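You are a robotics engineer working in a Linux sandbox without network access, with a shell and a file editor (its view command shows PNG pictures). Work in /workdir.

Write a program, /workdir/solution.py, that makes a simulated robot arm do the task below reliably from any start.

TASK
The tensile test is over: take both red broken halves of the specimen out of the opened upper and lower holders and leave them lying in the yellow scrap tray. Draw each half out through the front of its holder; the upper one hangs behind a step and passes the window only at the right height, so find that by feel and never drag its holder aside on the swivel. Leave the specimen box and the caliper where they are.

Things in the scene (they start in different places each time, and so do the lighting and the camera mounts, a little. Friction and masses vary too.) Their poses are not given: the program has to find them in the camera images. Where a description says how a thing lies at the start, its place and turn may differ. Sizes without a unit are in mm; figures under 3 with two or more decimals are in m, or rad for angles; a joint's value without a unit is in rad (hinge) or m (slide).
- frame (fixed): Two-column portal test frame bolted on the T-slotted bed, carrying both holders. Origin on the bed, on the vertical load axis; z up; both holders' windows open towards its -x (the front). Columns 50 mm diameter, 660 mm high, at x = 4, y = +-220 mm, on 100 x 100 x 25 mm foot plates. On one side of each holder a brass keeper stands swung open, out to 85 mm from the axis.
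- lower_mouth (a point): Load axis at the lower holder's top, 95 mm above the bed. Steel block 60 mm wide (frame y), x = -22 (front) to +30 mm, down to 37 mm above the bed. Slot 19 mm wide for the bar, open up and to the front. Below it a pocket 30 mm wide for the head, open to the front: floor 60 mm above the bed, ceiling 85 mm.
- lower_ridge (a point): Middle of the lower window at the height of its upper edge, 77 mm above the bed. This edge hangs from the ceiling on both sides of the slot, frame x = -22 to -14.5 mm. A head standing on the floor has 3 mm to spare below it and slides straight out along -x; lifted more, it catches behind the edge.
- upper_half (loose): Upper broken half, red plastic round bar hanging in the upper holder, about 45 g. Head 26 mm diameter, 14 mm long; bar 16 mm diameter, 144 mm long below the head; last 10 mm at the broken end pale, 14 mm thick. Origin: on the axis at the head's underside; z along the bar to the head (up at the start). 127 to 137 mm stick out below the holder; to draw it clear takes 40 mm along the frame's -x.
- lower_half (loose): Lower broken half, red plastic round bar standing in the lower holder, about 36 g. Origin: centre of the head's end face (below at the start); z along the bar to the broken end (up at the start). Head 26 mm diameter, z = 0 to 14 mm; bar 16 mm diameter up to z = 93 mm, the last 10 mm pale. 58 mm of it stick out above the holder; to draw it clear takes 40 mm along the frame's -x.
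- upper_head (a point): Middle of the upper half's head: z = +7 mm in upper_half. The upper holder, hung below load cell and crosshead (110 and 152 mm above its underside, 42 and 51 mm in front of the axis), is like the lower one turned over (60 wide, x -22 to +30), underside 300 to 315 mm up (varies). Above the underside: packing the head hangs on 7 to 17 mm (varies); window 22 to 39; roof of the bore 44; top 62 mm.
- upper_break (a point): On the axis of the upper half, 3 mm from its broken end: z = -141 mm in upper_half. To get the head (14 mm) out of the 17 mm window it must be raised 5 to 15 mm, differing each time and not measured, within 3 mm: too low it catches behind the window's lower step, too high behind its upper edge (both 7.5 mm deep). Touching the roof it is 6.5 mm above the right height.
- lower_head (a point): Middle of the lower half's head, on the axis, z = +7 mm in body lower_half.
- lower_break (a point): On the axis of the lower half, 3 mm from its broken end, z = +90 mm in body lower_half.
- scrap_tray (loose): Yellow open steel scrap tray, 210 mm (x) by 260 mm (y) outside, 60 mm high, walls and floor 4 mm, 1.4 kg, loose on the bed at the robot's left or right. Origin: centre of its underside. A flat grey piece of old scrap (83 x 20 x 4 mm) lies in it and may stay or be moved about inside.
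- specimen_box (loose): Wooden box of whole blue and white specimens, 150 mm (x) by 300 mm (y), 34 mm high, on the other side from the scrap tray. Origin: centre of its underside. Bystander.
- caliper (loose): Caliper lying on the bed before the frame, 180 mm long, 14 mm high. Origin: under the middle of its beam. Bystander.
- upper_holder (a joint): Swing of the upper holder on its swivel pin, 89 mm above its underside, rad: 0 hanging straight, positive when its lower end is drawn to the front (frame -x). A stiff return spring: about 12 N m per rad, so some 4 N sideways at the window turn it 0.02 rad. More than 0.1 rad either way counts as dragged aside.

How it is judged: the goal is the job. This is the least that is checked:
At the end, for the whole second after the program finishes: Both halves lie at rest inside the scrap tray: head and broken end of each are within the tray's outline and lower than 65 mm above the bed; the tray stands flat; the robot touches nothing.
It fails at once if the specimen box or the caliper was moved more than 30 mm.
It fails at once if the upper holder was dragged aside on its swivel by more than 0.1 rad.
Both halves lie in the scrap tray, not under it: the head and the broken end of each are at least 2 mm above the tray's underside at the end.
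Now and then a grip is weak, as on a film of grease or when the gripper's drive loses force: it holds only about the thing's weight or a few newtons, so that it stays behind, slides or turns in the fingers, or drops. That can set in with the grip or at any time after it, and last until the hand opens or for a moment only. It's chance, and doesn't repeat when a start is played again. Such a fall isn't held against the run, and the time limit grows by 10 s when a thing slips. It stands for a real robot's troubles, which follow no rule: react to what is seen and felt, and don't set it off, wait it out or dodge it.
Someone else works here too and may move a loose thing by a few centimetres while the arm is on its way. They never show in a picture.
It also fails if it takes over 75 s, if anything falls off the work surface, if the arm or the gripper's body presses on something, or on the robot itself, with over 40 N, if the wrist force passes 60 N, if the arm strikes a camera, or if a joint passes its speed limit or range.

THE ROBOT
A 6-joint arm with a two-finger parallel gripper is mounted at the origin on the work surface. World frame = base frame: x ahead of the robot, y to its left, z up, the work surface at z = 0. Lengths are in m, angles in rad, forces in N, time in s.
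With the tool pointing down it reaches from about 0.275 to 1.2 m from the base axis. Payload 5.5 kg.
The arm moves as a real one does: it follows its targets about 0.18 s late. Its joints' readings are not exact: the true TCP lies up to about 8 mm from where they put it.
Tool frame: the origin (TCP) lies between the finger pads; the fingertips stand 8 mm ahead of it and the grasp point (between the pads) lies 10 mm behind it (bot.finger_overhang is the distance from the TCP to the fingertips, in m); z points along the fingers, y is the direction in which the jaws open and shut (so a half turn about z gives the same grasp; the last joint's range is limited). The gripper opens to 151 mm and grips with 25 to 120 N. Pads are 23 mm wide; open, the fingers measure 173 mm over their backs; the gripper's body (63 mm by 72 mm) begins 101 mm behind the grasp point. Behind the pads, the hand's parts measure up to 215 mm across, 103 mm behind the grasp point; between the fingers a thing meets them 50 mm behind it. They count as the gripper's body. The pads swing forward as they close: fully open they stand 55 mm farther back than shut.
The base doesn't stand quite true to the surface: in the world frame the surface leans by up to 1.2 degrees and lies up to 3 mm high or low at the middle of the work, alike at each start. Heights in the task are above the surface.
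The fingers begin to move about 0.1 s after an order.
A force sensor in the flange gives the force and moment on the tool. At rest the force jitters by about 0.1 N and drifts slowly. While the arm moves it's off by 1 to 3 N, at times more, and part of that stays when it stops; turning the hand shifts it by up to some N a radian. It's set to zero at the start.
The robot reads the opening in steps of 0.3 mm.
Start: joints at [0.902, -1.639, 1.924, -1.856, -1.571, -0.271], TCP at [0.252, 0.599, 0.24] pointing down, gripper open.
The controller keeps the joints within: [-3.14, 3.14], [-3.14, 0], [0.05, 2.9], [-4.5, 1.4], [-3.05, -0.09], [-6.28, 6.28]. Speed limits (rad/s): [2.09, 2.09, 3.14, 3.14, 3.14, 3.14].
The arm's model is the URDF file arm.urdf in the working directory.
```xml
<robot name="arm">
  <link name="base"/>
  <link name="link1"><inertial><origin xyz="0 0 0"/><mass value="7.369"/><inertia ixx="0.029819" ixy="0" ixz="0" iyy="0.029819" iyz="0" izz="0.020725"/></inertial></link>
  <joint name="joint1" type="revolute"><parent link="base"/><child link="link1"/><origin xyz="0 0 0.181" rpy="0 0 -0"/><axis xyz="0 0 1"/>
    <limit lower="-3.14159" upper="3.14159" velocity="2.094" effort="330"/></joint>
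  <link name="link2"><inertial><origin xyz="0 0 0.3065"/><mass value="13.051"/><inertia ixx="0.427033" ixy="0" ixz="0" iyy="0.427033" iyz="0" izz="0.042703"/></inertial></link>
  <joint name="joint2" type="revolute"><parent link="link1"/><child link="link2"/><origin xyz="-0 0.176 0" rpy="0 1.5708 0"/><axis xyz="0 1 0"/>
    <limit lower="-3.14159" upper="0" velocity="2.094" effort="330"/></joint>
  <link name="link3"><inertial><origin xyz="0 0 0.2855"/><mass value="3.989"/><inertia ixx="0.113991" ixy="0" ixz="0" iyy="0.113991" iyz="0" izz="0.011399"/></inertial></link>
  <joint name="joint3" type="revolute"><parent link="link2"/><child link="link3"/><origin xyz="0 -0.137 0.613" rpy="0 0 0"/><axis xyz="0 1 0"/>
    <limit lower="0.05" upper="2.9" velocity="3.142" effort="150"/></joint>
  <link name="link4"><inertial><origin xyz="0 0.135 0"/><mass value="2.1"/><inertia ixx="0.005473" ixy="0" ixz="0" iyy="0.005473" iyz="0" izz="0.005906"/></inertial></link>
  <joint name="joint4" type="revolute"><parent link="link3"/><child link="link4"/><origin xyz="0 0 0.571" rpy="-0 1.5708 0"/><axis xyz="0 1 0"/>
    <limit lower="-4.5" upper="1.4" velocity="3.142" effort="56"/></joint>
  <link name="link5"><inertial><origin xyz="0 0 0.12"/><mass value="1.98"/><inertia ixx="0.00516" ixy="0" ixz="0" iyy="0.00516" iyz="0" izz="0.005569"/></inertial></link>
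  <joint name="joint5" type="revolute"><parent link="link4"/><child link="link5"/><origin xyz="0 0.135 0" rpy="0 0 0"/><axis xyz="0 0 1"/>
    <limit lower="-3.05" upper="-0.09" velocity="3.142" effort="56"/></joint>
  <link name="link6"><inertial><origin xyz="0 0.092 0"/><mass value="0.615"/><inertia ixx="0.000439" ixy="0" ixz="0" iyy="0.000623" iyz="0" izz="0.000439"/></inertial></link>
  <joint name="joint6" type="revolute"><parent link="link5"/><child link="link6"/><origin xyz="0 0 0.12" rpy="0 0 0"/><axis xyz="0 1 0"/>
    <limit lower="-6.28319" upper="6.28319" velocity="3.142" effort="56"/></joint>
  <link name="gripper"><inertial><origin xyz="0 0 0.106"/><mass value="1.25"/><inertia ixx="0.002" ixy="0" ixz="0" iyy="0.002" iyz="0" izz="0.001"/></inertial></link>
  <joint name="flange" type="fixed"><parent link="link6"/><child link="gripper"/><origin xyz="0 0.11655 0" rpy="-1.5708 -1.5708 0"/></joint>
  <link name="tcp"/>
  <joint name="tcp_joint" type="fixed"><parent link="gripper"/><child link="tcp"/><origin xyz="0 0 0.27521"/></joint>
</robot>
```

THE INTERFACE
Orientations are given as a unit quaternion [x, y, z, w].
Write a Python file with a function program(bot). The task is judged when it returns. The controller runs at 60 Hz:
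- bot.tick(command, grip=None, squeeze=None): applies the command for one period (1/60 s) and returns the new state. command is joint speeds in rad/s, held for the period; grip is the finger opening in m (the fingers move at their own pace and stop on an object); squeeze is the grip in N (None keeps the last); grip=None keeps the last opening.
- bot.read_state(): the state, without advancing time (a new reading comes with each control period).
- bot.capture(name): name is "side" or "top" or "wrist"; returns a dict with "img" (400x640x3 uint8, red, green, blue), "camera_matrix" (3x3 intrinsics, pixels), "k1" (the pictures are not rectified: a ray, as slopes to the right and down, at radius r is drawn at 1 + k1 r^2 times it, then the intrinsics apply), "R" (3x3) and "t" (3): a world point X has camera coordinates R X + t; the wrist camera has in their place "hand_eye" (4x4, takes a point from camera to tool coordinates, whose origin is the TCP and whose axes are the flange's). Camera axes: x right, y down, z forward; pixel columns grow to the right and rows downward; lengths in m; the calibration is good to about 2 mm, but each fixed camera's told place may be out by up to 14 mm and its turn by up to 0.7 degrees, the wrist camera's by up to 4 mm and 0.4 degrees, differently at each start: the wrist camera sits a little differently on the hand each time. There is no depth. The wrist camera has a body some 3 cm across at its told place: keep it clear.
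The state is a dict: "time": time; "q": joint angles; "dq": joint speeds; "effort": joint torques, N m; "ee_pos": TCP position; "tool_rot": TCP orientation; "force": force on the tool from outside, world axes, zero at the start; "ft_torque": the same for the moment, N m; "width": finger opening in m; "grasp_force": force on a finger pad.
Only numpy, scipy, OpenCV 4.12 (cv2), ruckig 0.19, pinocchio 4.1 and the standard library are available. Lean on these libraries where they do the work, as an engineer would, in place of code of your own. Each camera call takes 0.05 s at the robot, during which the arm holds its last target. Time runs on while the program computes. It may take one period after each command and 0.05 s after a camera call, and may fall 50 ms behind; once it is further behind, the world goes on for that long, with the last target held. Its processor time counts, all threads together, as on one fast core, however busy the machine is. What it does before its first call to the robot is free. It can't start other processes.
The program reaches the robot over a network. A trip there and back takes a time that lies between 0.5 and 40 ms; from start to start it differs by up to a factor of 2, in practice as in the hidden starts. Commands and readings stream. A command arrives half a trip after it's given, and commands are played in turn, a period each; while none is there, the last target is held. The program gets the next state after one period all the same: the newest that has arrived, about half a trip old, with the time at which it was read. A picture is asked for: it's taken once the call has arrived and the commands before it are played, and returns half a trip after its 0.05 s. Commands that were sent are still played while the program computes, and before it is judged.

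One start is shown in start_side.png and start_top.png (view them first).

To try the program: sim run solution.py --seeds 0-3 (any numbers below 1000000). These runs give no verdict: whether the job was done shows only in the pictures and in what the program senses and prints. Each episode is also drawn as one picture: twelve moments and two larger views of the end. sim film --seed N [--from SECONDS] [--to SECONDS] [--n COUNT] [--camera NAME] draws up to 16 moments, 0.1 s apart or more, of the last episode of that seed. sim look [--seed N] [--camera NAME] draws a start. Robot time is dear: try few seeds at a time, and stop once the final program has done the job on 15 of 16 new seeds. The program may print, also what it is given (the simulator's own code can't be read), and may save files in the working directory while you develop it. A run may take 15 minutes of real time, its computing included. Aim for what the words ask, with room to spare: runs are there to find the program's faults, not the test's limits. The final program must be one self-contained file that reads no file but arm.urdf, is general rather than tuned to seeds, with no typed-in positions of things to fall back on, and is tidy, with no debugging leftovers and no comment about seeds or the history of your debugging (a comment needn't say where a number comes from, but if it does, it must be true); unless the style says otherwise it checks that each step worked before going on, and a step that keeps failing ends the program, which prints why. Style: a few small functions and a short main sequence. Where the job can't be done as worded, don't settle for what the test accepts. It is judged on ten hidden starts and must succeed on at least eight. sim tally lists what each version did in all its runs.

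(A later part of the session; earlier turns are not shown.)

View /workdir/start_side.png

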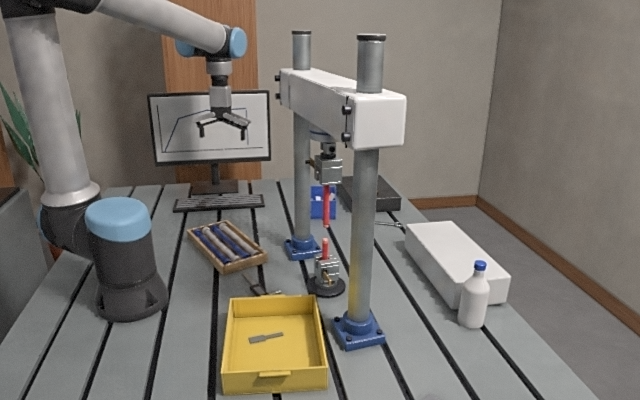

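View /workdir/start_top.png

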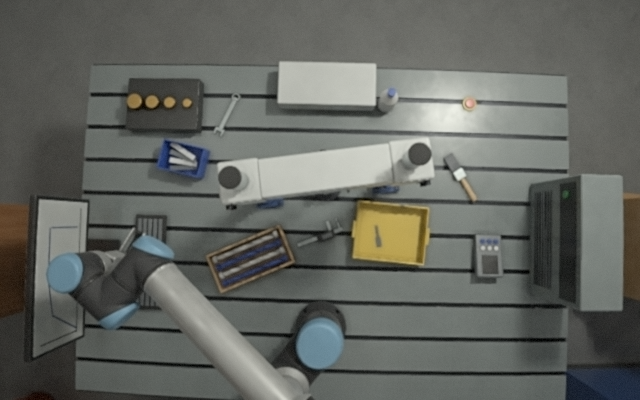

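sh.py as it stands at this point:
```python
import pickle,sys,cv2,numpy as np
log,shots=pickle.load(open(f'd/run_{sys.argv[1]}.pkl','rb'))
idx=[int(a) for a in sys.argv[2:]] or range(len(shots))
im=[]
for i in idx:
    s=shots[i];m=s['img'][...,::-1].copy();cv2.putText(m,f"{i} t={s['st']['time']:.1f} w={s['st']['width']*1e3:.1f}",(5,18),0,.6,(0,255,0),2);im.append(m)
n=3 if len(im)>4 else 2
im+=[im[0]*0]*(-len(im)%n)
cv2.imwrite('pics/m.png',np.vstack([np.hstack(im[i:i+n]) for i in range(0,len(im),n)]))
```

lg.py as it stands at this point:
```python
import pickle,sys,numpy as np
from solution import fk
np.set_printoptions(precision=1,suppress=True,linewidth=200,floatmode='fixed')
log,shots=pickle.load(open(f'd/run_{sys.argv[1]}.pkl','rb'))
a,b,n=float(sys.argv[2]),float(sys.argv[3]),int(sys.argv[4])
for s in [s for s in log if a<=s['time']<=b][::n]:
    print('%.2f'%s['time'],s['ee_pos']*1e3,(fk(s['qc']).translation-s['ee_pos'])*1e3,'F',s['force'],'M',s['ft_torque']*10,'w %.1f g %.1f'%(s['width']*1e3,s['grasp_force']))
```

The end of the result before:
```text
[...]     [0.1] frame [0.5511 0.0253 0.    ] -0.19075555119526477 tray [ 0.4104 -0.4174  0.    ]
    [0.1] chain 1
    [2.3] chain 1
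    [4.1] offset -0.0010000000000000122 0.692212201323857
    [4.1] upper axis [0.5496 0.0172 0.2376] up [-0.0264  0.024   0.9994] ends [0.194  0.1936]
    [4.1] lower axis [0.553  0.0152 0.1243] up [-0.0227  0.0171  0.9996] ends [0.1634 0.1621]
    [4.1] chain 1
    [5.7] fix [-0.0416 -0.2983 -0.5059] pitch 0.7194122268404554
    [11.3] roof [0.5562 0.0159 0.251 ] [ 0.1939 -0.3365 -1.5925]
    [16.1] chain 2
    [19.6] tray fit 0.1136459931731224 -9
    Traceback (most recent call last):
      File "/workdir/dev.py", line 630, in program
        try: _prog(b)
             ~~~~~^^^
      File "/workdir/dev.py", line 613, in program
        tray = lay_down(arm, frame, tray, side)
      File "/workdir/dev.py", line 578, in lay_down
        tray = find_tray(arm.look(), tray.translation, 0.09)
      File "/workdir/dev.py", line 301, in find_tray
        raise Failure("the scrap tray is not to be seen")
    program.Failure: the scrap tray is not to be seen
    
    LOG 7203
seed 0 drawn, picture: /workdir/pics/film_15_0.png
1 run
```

```bash
cd /workdir; python3 sh.py 7203 3 4 5 6 7 8 9; python3 lg.py 7203 6.8 16.2 5
```

View /workdir/pics/m.png

View /workdir/pics/film_15_0.png

```text
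6.80 [547.8  17.4 245.0] [ 7.8 -1.6 -7.2] F [-6.4 -6.8 -4.7] M [ 3.6 26.2 -2.3] w 50.0 g 0.0
6.88 [551.5  16.6 241.5] [ 5.2 -1.1 -4.8] F [-5.2 -6.6 -4.2] M [ 3.6 25.9 -2.4] w 50.0 g 0.0
6.97 [554.3  16.0 239.0] [ 2.5 -0.5 -2.2] F [-5.9 -7.3 -4.7] M [ 3.4 25.9 -2.6] w 50.0 g 0.0
7.05 [555.7  15.7 237.5] [ 1.1 -0.2 -0.8] F [-5.8 -7.4 -4.7] M [ 3.6 26.0 -2.6] w 50.0 g 0.0
7.13 [556.4  15.6 237.0] [ 0.4 -0.1 -0.3] F [-6.2 -6.6 -4.5] M [ 3.6 26.0 -2.5] w 50.0 g 0.0
7.22 [556.6  15.5 236.8] [ 0.1 -0.0 -0.1] F [-6.0 -6.5 -4.5] M [ 3.6 25.9 -2.3] w 50.0 g 0.0
7.30 [556.7  15.5 236.8] [ 0.0 -0.0 -0.1] F [-5.7 -6.6 -4.6] M [ 3.5 25.9 -2.4] w 50.0 g 0.0
7.38 [556.7  15.5 236.8] [ 0.0 -0.0 -0.0] F [-5.6 -6.9 -4.5] M [ 3.6 25.9 -2.4] w 50.0 g 0.0
7.47 [556.8  15.5 236.8] [-0.0 -0.0 -0.0] F [-5.7 -7.0 -4.6] M [ 3.7 26.0 -2.4] w 50.0 g 0.0
7.62 [556.8  15.5 236.8] [-0.0 -0.0 -0.0] F [-5.7 -6.6 -4.4] M [ 3.6 25.8 -2.3] w 50.0 g 0.0
7.70 [556.8  15.5 236.8] [-0.0  0.0 -0.0] F [-5.7 -6.8 -4.5] M [ 3.5 25.8 -2.4] w 50.0 g 0.0
7.78 [556.8  15.5 236.8] [-0.0  0.0 -0.0] F [-5.5 -6.6 -5.0] M [ 3.5 25.9 -2.5] w 44.2 g 0.0
7.87 [556.8  15.5 236.8] [-0.0 -0.0 -0.0] F [-5.6 -6.7 -4.7] M [ 3.5 26.0 -2.4] w 34.1 g 0.0
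7.95 [556.8  15.5 236.8] [-0.0 -0.0 -0.0] F [-5.4 -6.6 -4.7] M [ 3.6 26.0 -2.4] w 24.0 g 0.0
8.03 [556.8  15.5 236.8] [-0.0  0.0 -0.0] F [-5.8 -6.8 -4.7] M [ 3.7 26.0 -2.4] w 18.5 g 0.0
8.12 [556.8  15.5 236.8] [-0.0 -0.0 -0.0] F [-5.8 -6.6 -4.3] M [ 3.3 24.9 -2.9] w 15.9 g 1.8
8.20 [556.8  15.4 237.0] [-0.1  0.1 -0.2] F [-5.8 -6.9 -3.7] M [ 3.1 23.7 -2.7] w 14.6 g 24.7
8.28 [556.8  15.4 237.0] [-0.1  0.0 -0.2] F [-6.1 -6.9 -3.6] M [ 3.1 23.6 -2.9] w 14.6 g 24.7
8.37 [556.9  15.4 237.0] [-0.1  0.0 -0.2] F [-8.3 -5.8  4.5] M [ 1.1  0.4 -0.3] w 12.7 g 62.3
8.45 [557.0  15.4 237.2] [-0.2  0.1 -0.5] F [-6.2 -6.5 -1.9] M [ 2.6 20.0 -2.2] w 12.3 g 71.1
8.53 [557.0  15.4 237.2] [-0.2  0.0 -0.5] F [-6.4 -6.6 -2.1] M [ 2.8 19.9 -2.3] w 12.3 g 71.1
8.68 [556.9  15.4 237.2] [-0.2  0.0 -0.5] F [-6.4 -6.6 -2.3] M [ 2.7 20.1 -2.3] w 12.3 g 71.1
8.77 [557.0  15.4 237.2] [-0.2  0.1  0.1] F [-6.3 -6.7 -2.4] M [ 2.7 20.0 -2.4] w 12.3 g 71.0
8.85 [556.9  15.4 237.3] [-0.2  0.1  1.3] F [-6.1 -6.7 -3.6] M [ 3.1 23.1 -2.5] w 12.3 g 70.9
8.93 [556.7  15.5 237.5] [-0.1  0.1  2.8] F [-6.4 -6.8 -5.3] M [ 4.0 27.6 -2.5] w 12.3 g 70.8
9.02 [556.7  15.5 238.5] [-0.0  0.1  3.4] F [-6.3 -7.2 -5.2] M [ 3.7 27.6 -2.6] w 12.3 g 70.8
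9.10 [556.6  15.6 239.9] [-0.1  0.1  3.6] F [-6.1 -7.1 -5.6] M [ 3.7 27.4 -2.6] w 12.3 g 70.8
9.18 [556.6  15.6 241.5] [-0.0  0.1  3.0] F [-5.7 -7.1 -5.0] M [ 3.8 27.1 -2.5] w 12.3 g 70.8
9.27 [556.6  15.6 242.9] [-0.0  0.0  1.8] F [-5.4 -6.9 -4.7] M [ 3.7 27.0 -2.5] w 12.3 g 70.8
9.35 [556.6  15.6 244.0] [-0.0  0.0  0.8] F [-5.0 -6.9 -5.3] M [ 3.9 26.8 -2.5] w 12.3 g 70.8
9.43 [556.6  15.7 244.4] [-0.0 -0.0  0.3] F [-5.4 -7.1 -5.4] M [ 3.9 27.1 -2.6] w 12.3 g 70.8
9.52 [556.5  15.7 244.6] [-0.0  0.0  0.5] F [-5.5 -7.2 -5.8] M [ 3.8 27.2 -2.5] w 12.3 g 70.8
9.60 [556.5  15.7 244.7] [0.0 0.0 0.8] F [-5.4 -7.2 -5.5] M [ 3.7 27.5 -2.4] w 12.3 g 70.8
9.68 [556.5  15.7 245.0] [0.0 0.0 0.9] F [-5.4 -7.5 -5.7] M [ 3.7 27.1 -2.5] w 12.3 g 70.8
9.77 [556.5  15.7 245.4] [-0.0  0.0  0.9] F [-5.8 -7.4 -5.5] M [ 3.8 27.3 -2.5] w 12.3 g 70.8
9.85 [556.5  15.7 245.8] [-0.0  0.0  1.0] F [-5.1 -7.4 -5.1] M [ 3.5 27.1 -2.5] w 12.3 g 70.8
9.93 [556.5  15.7 246.2] [0.0 0.0 1.0] F [-5.8 -7.4 -5.2] M [ 3.6 27.1 -2.7] w 12.3 g 70.8
10.02 [556.5  15.7 246.6] [0.0 0.0 1.0] F [-6.1 -7.7 -5.2] M [ 3.6 27.3 -2.6] w 12.3 g 70.8
10.10 [556.5  15.7 247.0] [-0.0  0.0  1.0] F [-5.6 -7.3 -5.0] M [ 3.8 27.2 -2.5] w 12.3 g 70.8
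10.18 [556.4  15.8 247.4] [0.0 0.0 1.0] F [-5.3 -7.1 -5.4] M [ 3.6 27.2 -2.4] w 12.3 g 70.8
10.27 [556.4  15.8 247.8] [-0.0  0.0  1.0] F [-5.4 -7.2 -5.6] M [ 3.6 27.2 -2.5] w 12.3 g 70.8
10.35 [556.4  15.8 248.3] [-0.0  0.0  1.0] F [-5.4 -7.5 -5.4] M [ 3.6 27.1 -2.5] w 12.3 g 70.8
10.43 [556.4  15.8 248.7] [-0.0  0.0  1.0] F [-5.3 -7.3 -5.5] M [ 3.8 27.2 -2.5] w 12.3 g 70.8
10.52 [556.4  15.8 249.1] [-0.0  0.0  1.0] F [-5.5 -6.8 -5.6] M [ 3.9 27.2 -2.5] w 12.3 g 70.8
10.60 [556.4  15.8 249.5] [0.0 0.0 1.0] F [-5.1 -6.9 -5.1] M [ 3.8 27.2 -2.4] w 12.3 g 70.8
10.68 [556.4  15.8 249.9] [-0.0  0.0  1.0] F [-5.0 -7.0 -5.3] M [ 3.9 27.0 -2.5] w 12.3 g 70.8
10.77 [556.4  15.8 250.3] [0.0 0.0 1.0] F [-5.6 -6.9 -5.1] M [ 3.9 27.0 -2.5] w 12.3 g 70.8
10.85 [556.4  15.8 250.7] [0.0 0.0 1.0] F [-5.6 -6.8 -5.2] M [ 3.8 27.1 -2.3] w 12.3 g 70.8
10.93 [556.3  15.9 251.0] [ 0.1 -0.0  1.2] F [-5.3 -7.1 -7.6] M [ 5.1 32.7 -2.8] w 12.3 g 70.7
11.02 [556.1  15.9 251.0] [ 0.1 -0.0 -0.0] F [-4.8 -7.3 -9.6] M [ 5.8 37.4 -3.1] w 12.3 g 70.5
11.10 [556.1  15.9 251.0] [ 0.1 -0.0  0.0] F [-4.9 -7.6 -7.8] M [ 4.9 32.5 -3.1] w 12.3 g 70.5
11.18 [556.1  15.9 250.9] [ 0.1 -0.0  0.1] F [-5.3 -7.0 -6.6] M [ 4.3 29.4 -2.7] w 12.3 g 70.7
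11.27 [556.2  15.9 250.9] [ 0.1 -0.0  0.1] F [-5.6 -7.0 -6.1] M [ 4.0 28.4 -2.5] w 12.3 g 70.8
11.41 [556.2  15.9 250.9] [ 0.0 -0.0  0.0] F [-5.6 -7.2 -5.9] M [ 4.0 28.0 -2.5] w 12.3 g 70.8
11.49 [556.2  15.9 250.9] [ 0.1 -0.0 -0.7] F [-5.8 -7.0 -5.7] M [ 3.9 27.6 -2.5] w 12.3 g 70.8
11.57 [556.2  15.9 250.7] [ 0.1 -0.0 -1.7] F [-5.7 -6.9 -5.4] M [ 4.0 27.0 -2.5] w 12.3 g 70.9
11.66 [556.2  15.9 250.1] [ 0.1 -0.1 -2.3] F [-5.6 -7.1 -5.0] M [ 3.8 26.9 -2.5] w 12.3 g 70.9
11.74 [556.3  15.8 249.0] [ 0.1 -0.1 -2.6] F [-5.3 -7.4 -5.2] M [ 3.6 27.1 -2.4] w 12.3 g 70.9
11.82 [556.3  15.8 247.9] [ 0.1 -0.1 -2.7] F [-5.2 -7.0 -4.9] M [ 3.9 27.1 -2.4] w 12.3 g 70.9
11.91 [556.3  15.8 246.7] [ 0.1 -0.1 -2.2] F [-4.9 -7.1 -4.9] M [ 3.8 27.1 -2.4] w 12.3 g 70.9
11.99 [556.3  15.8 245.6] [ 0.1 -0.0 -1.1] F [-5.0 -6.9 -5.2] M [ 3.7 27.2 -2.3] w 12.3 g 70.9
12.07 [556.3  15.7 244.8] [ 0.1 -0.0 -0.4] F [-5.2 -6.9 -5.3] M [ 3.8 27.1 -2.6] w 12.3 g 70.9
12.16 [556.3  15.7 244.6] [ 0.0 -0.0 -0.1] F [-5.3 -6.8 -5.1] M [ 3.8 27.2 -2.5] w 12.3 g 70.9
12.30 [556.4  15.7 244.4] [ 0.0 -0.0  0.1] F [-5.5 -6.8 -5.3] M [ 3.8 27.1 -2.4] w 12.3 g 70.9
12.38 [556.4  15.7 244.4] [-0.4  0.1  0.0] F [-5.4 -6.7 -5.0] M [ 3.8 27.1 -2.5] w 12.3 g 70.9
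12.47 [556.3  15.8 244.4] [-0.9  0.2  0.0] F [-5.3 -6.7 -5.0] M [ 3.8 26.9 -2.3] w 12.3 g 70.9
12.55 [555.9  15.8 244.4] [-1.2  0.2  0.0] F [-5.0 -6.8 -4.8] M [ 3.7 27.0 -2.3] w 12.3 g 70.9
12.63 [555.4  15.9 244.4] [-1.3  0.3  0.1] F [-5.3 -6.7 -4.7] M [ 3.8 27.0 -2.3] w 12.3 g 70.9
12.72 [554.8  16.1 244.3] [-1.4  0.2  0.0] F [-5.1 -6.7 -5.4] M [ 3.8 27.1 -2.3] w 12.3 g 70.9
12.80 [554.1  16.2 244.3] [-1.4  0.3  0.0] F [-4.7 -6.3 -5.1] M [ 3.9 27.0 -2.1] w 12.3 g 70.9
12.88 [553.5  16.3 244.4] [-1.4  0.3  0.0] F [-4.9 -6.8 -4.8] M [ 3.8 26.9 -2.4] w 12.3 g 70.9
12.97 [552.8  16.4 244.3] [-1.4  0.3  0.0] F [-4.8 -7.5 -4.6] M [ 3.7 27.0 -2.5] w 12.3 g 70.9
13.05 [552.2  16.5 244.3] [-1.4  0.3  0.0] F [-4.7 -7.3 -4.9] M [ 3.8 26.9 -2.3] w 12.3 g 70.9
13.13 [551.5  16.7 244.3] [-1.4  0.3  0.0] F [-5.0 -7.1 -4.6] M [ 3.6 26.8 -2.3] w 12.3 g 70.9
13.22 [550.9  16.8 244.2] [-1.4  0.3  0.0] F [-5.0 -7.2 -4.9] M [ 3.8 26.9 -2.4] w 12.3 g 70.9
13.30 [550.2  16.9 244.2] [-1.4  0.3  0.0] F [-5.2 -7.8 -5.6] M [ 3.6 27.1 -2.6] w 12.3 g 70.9
13.38 [549.6  17.0 244.2] [-1.0  0.2  0.0] F [-5.4 -7.2 -5.3] M [ 3.7 27.3 -2.4] w 12.3 g 70.9
13.47 [549.0  17.1 244.2] [-0.5  0.1  0.0] F [-6.1 -6.8 -5.2] M [ 3.9 27.4 -2.6] w 12.3 g 70.9
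13.55 [548.7  17.2 244.2] [-0.2  0.0  0.1] F [-5.9 -6.7 -5.1] M [ 3.9 27.2 -2.4] w 12.3 g 70.9
13.63 [548.6  17.2 244.2] [-0.5  0.1  0.0] F [-5.7 -7.0 -5.0] M [ 3.7 27.1 -2.5] w 12.3 g 70.9
13.72 [548.4  17.3 244.2] [-1.4  0.3  0.0] F [-5.6 -7.0 -5.2] M [ 3.7 27.0 -2.4] w 12.3 g 70.9
13.80 [547.9  17.4 244.1] [-2.5  0.5  0.0] F [-5.3 -7.2 -4.9] M [ 3.7 26.8 -2.4] w 12.3 g 70.9
13.88 [547.0  17.6 244.2] [-3.2  0.6 -0.1] F [-5.3 -6.6 -5.0] M [ 4.0 26.9 -2.3] w 12.3 g 70.9
13.97 [545.6  17.8 244.1] [-3.4  0.7 -0.1] F [-6.1 -6.8 -4.6] M [ 3.8 27.0 -2.5] w 12.3 g 70.9
14.05 [544.1  18.1 244.0] [-3.5  0.7 -0.0] F [-5.5 -6.4 -5.1] M [ 3.9 27.0 -2.3] w 12.3 g 70.9
14.13 [542.5  18.4 244.0] [-3.6  0.7 -0.1] F [-5.3 -6.8 -5.2] M [ 3.8 26.9 -2.5] w 12.3 g 70.9
14.22 [540.8  18.7 243.9] [-3.6  0.7 -0.0] F [-5.3 -7.1 -5.0] M [ 3.8 27.0 -2.4] w 12.3 g 70.9
14.30 [539.2  19.0 243.9] [-3.6  0.7 -0.1] F [-5.3 -6.9 -5.0] M [ 3.9 27.1 -2.4] w 12.3 g 70.9
14.38 [537.6  19.3 243.8] [-3.6  0.7 -0.0] F [-5.2 -7.5 -5.2] M [ 3.7 27.0 -2.4] w 12.3 g 70.9
14.47 [535.9  19.7 243.8] [-3.6  0.7 -0.1] F [-4.9 -7.4 -4.9] M [ 3.6 27.1 -2.5] w 12.3 g 70.9
14.55 [534.3  20.0 243.7] [-3.6  0.7 -0.1] F [-5.5 -7.3 -5.2] M [ 3.8 27.2 -2.6] w 12.3 g 70.9
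14.63 [532.7  20.3 243.7] [-3.6  0.7 -0.1] F [-5.1 -7.6 -5.6] M [ 3.7 27.1 -2.4] w 12.3 g 70.9
14.72 [531.0  20.6 243.6] [-3.6  0.7 -0.0] F [-5.2 -7.1 -5.3] M [ 3.8 27.2 -2.4] w 12.3 g 70.9
14.80 [529.4  20.9 243.6] [-3.6  0.7 -0.0] F [-5.0 -7.2 -5.2] M [ 3.7 27.0 -2.4] w 12.3 g 70.9
14.88 [527.8  21.2 243.5] [-3.6  0.7 -0.1] F [-5.0 -7.5 -5.4] M [ 3.7 26.9 -2.3] w 12.3 g 70.9
14.97 [526.1  21.5 243.5] [-3.6  0.7 -0.1] F [-5.3 -7.1 -5.0] M [ 3.7 27.1 -2.4] w 12.3 g 70.9
15.05 [524.5  21.9 243.4] [-3.6  0.7 -0.0] F [-5.3 -7.5 -4.6] M [ 3.6 27.0 -2.5] w 12.3 g 70.9
15.13 [522.9  22.2 243.4] [-3.6  0.7 -0.1] F [-5.9 -7.0 -4.9] M [ 3.7 27.3 -2.5] w 12.3 g 70.9
15.22 [521.2  22.5 243.3] [-3.6  0.7 -0.1] F [-5.2 -7.3 -5.0] M [ 3.7 27.0 -2.5] w 12.3 g 70.9
15.30 [519.6  22.8 243.3] [-3.6  0.7 -0.1] F [-4.9 -7.5 -5.2] M [ 3.5 26.8 -2.6] w 12.3 g 70.9
15.38 [517.9  23.1 243.2] [-3.6  0.7 -0.0] F [-5.5 -7.7 -5.5] M [ 3.7 27.2 -2.5] w 12.3 g 70.9
15.47 [516.3  23.5 243.2] [-3.6  0.7 -0.0] F [-5.5 -7.1 -5.5] M [ 3.7 27.3 -2.5] w 12.3 g 70.9
15.55 [514.7  23.8 243.1] [-3.5  0.7 -0.1] F [-5.3 -7.9 -5.7] M [ 3.6 27.1 -2.5] w 12.3 g 70.9
15.63 [513.1  24.1 243.1] [-2.7  0.5 -0.0] F [-4.3 -7.1 -5.4] M [ 3.8 26.9 -2.3] w 12.3 g 70.9
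15.72 [511.7  24.3 243.0] [-1.5  0.3  0.1] F [-4.3 -6.6 -5.1] M [ 3.9 27.1 -2.1] w 12.3 g 70.9
15.80 [510.9  24.5 243.0] [-0.6  0.1  0.0] F [-5.0 -6.6 -5.6] M [ 3.9 27.2 -2.3] w 12.3 g 70.9
15.88 [510.5  24.6 243.0] [-0.2  0.0  0.1] F [-5.1 -6.7 -5.4] M [ 3.9 27.2 -2.4] w 12.3 g 70.9
15.97 [510.3  24.6 243.0] [-0.1  0.0  0.0] F [-5.0 -6.4 -5.4] M [ 3.9 27.1 -2.3] w 12.3 g 70.9
16.17 [510.2  24.6 243.0] [-0.0 -0.2  0.0] F [-5.0 -6.5 -5.3] M [ 3.8 26.9 -2.2] w 12.3 g 70.9
```

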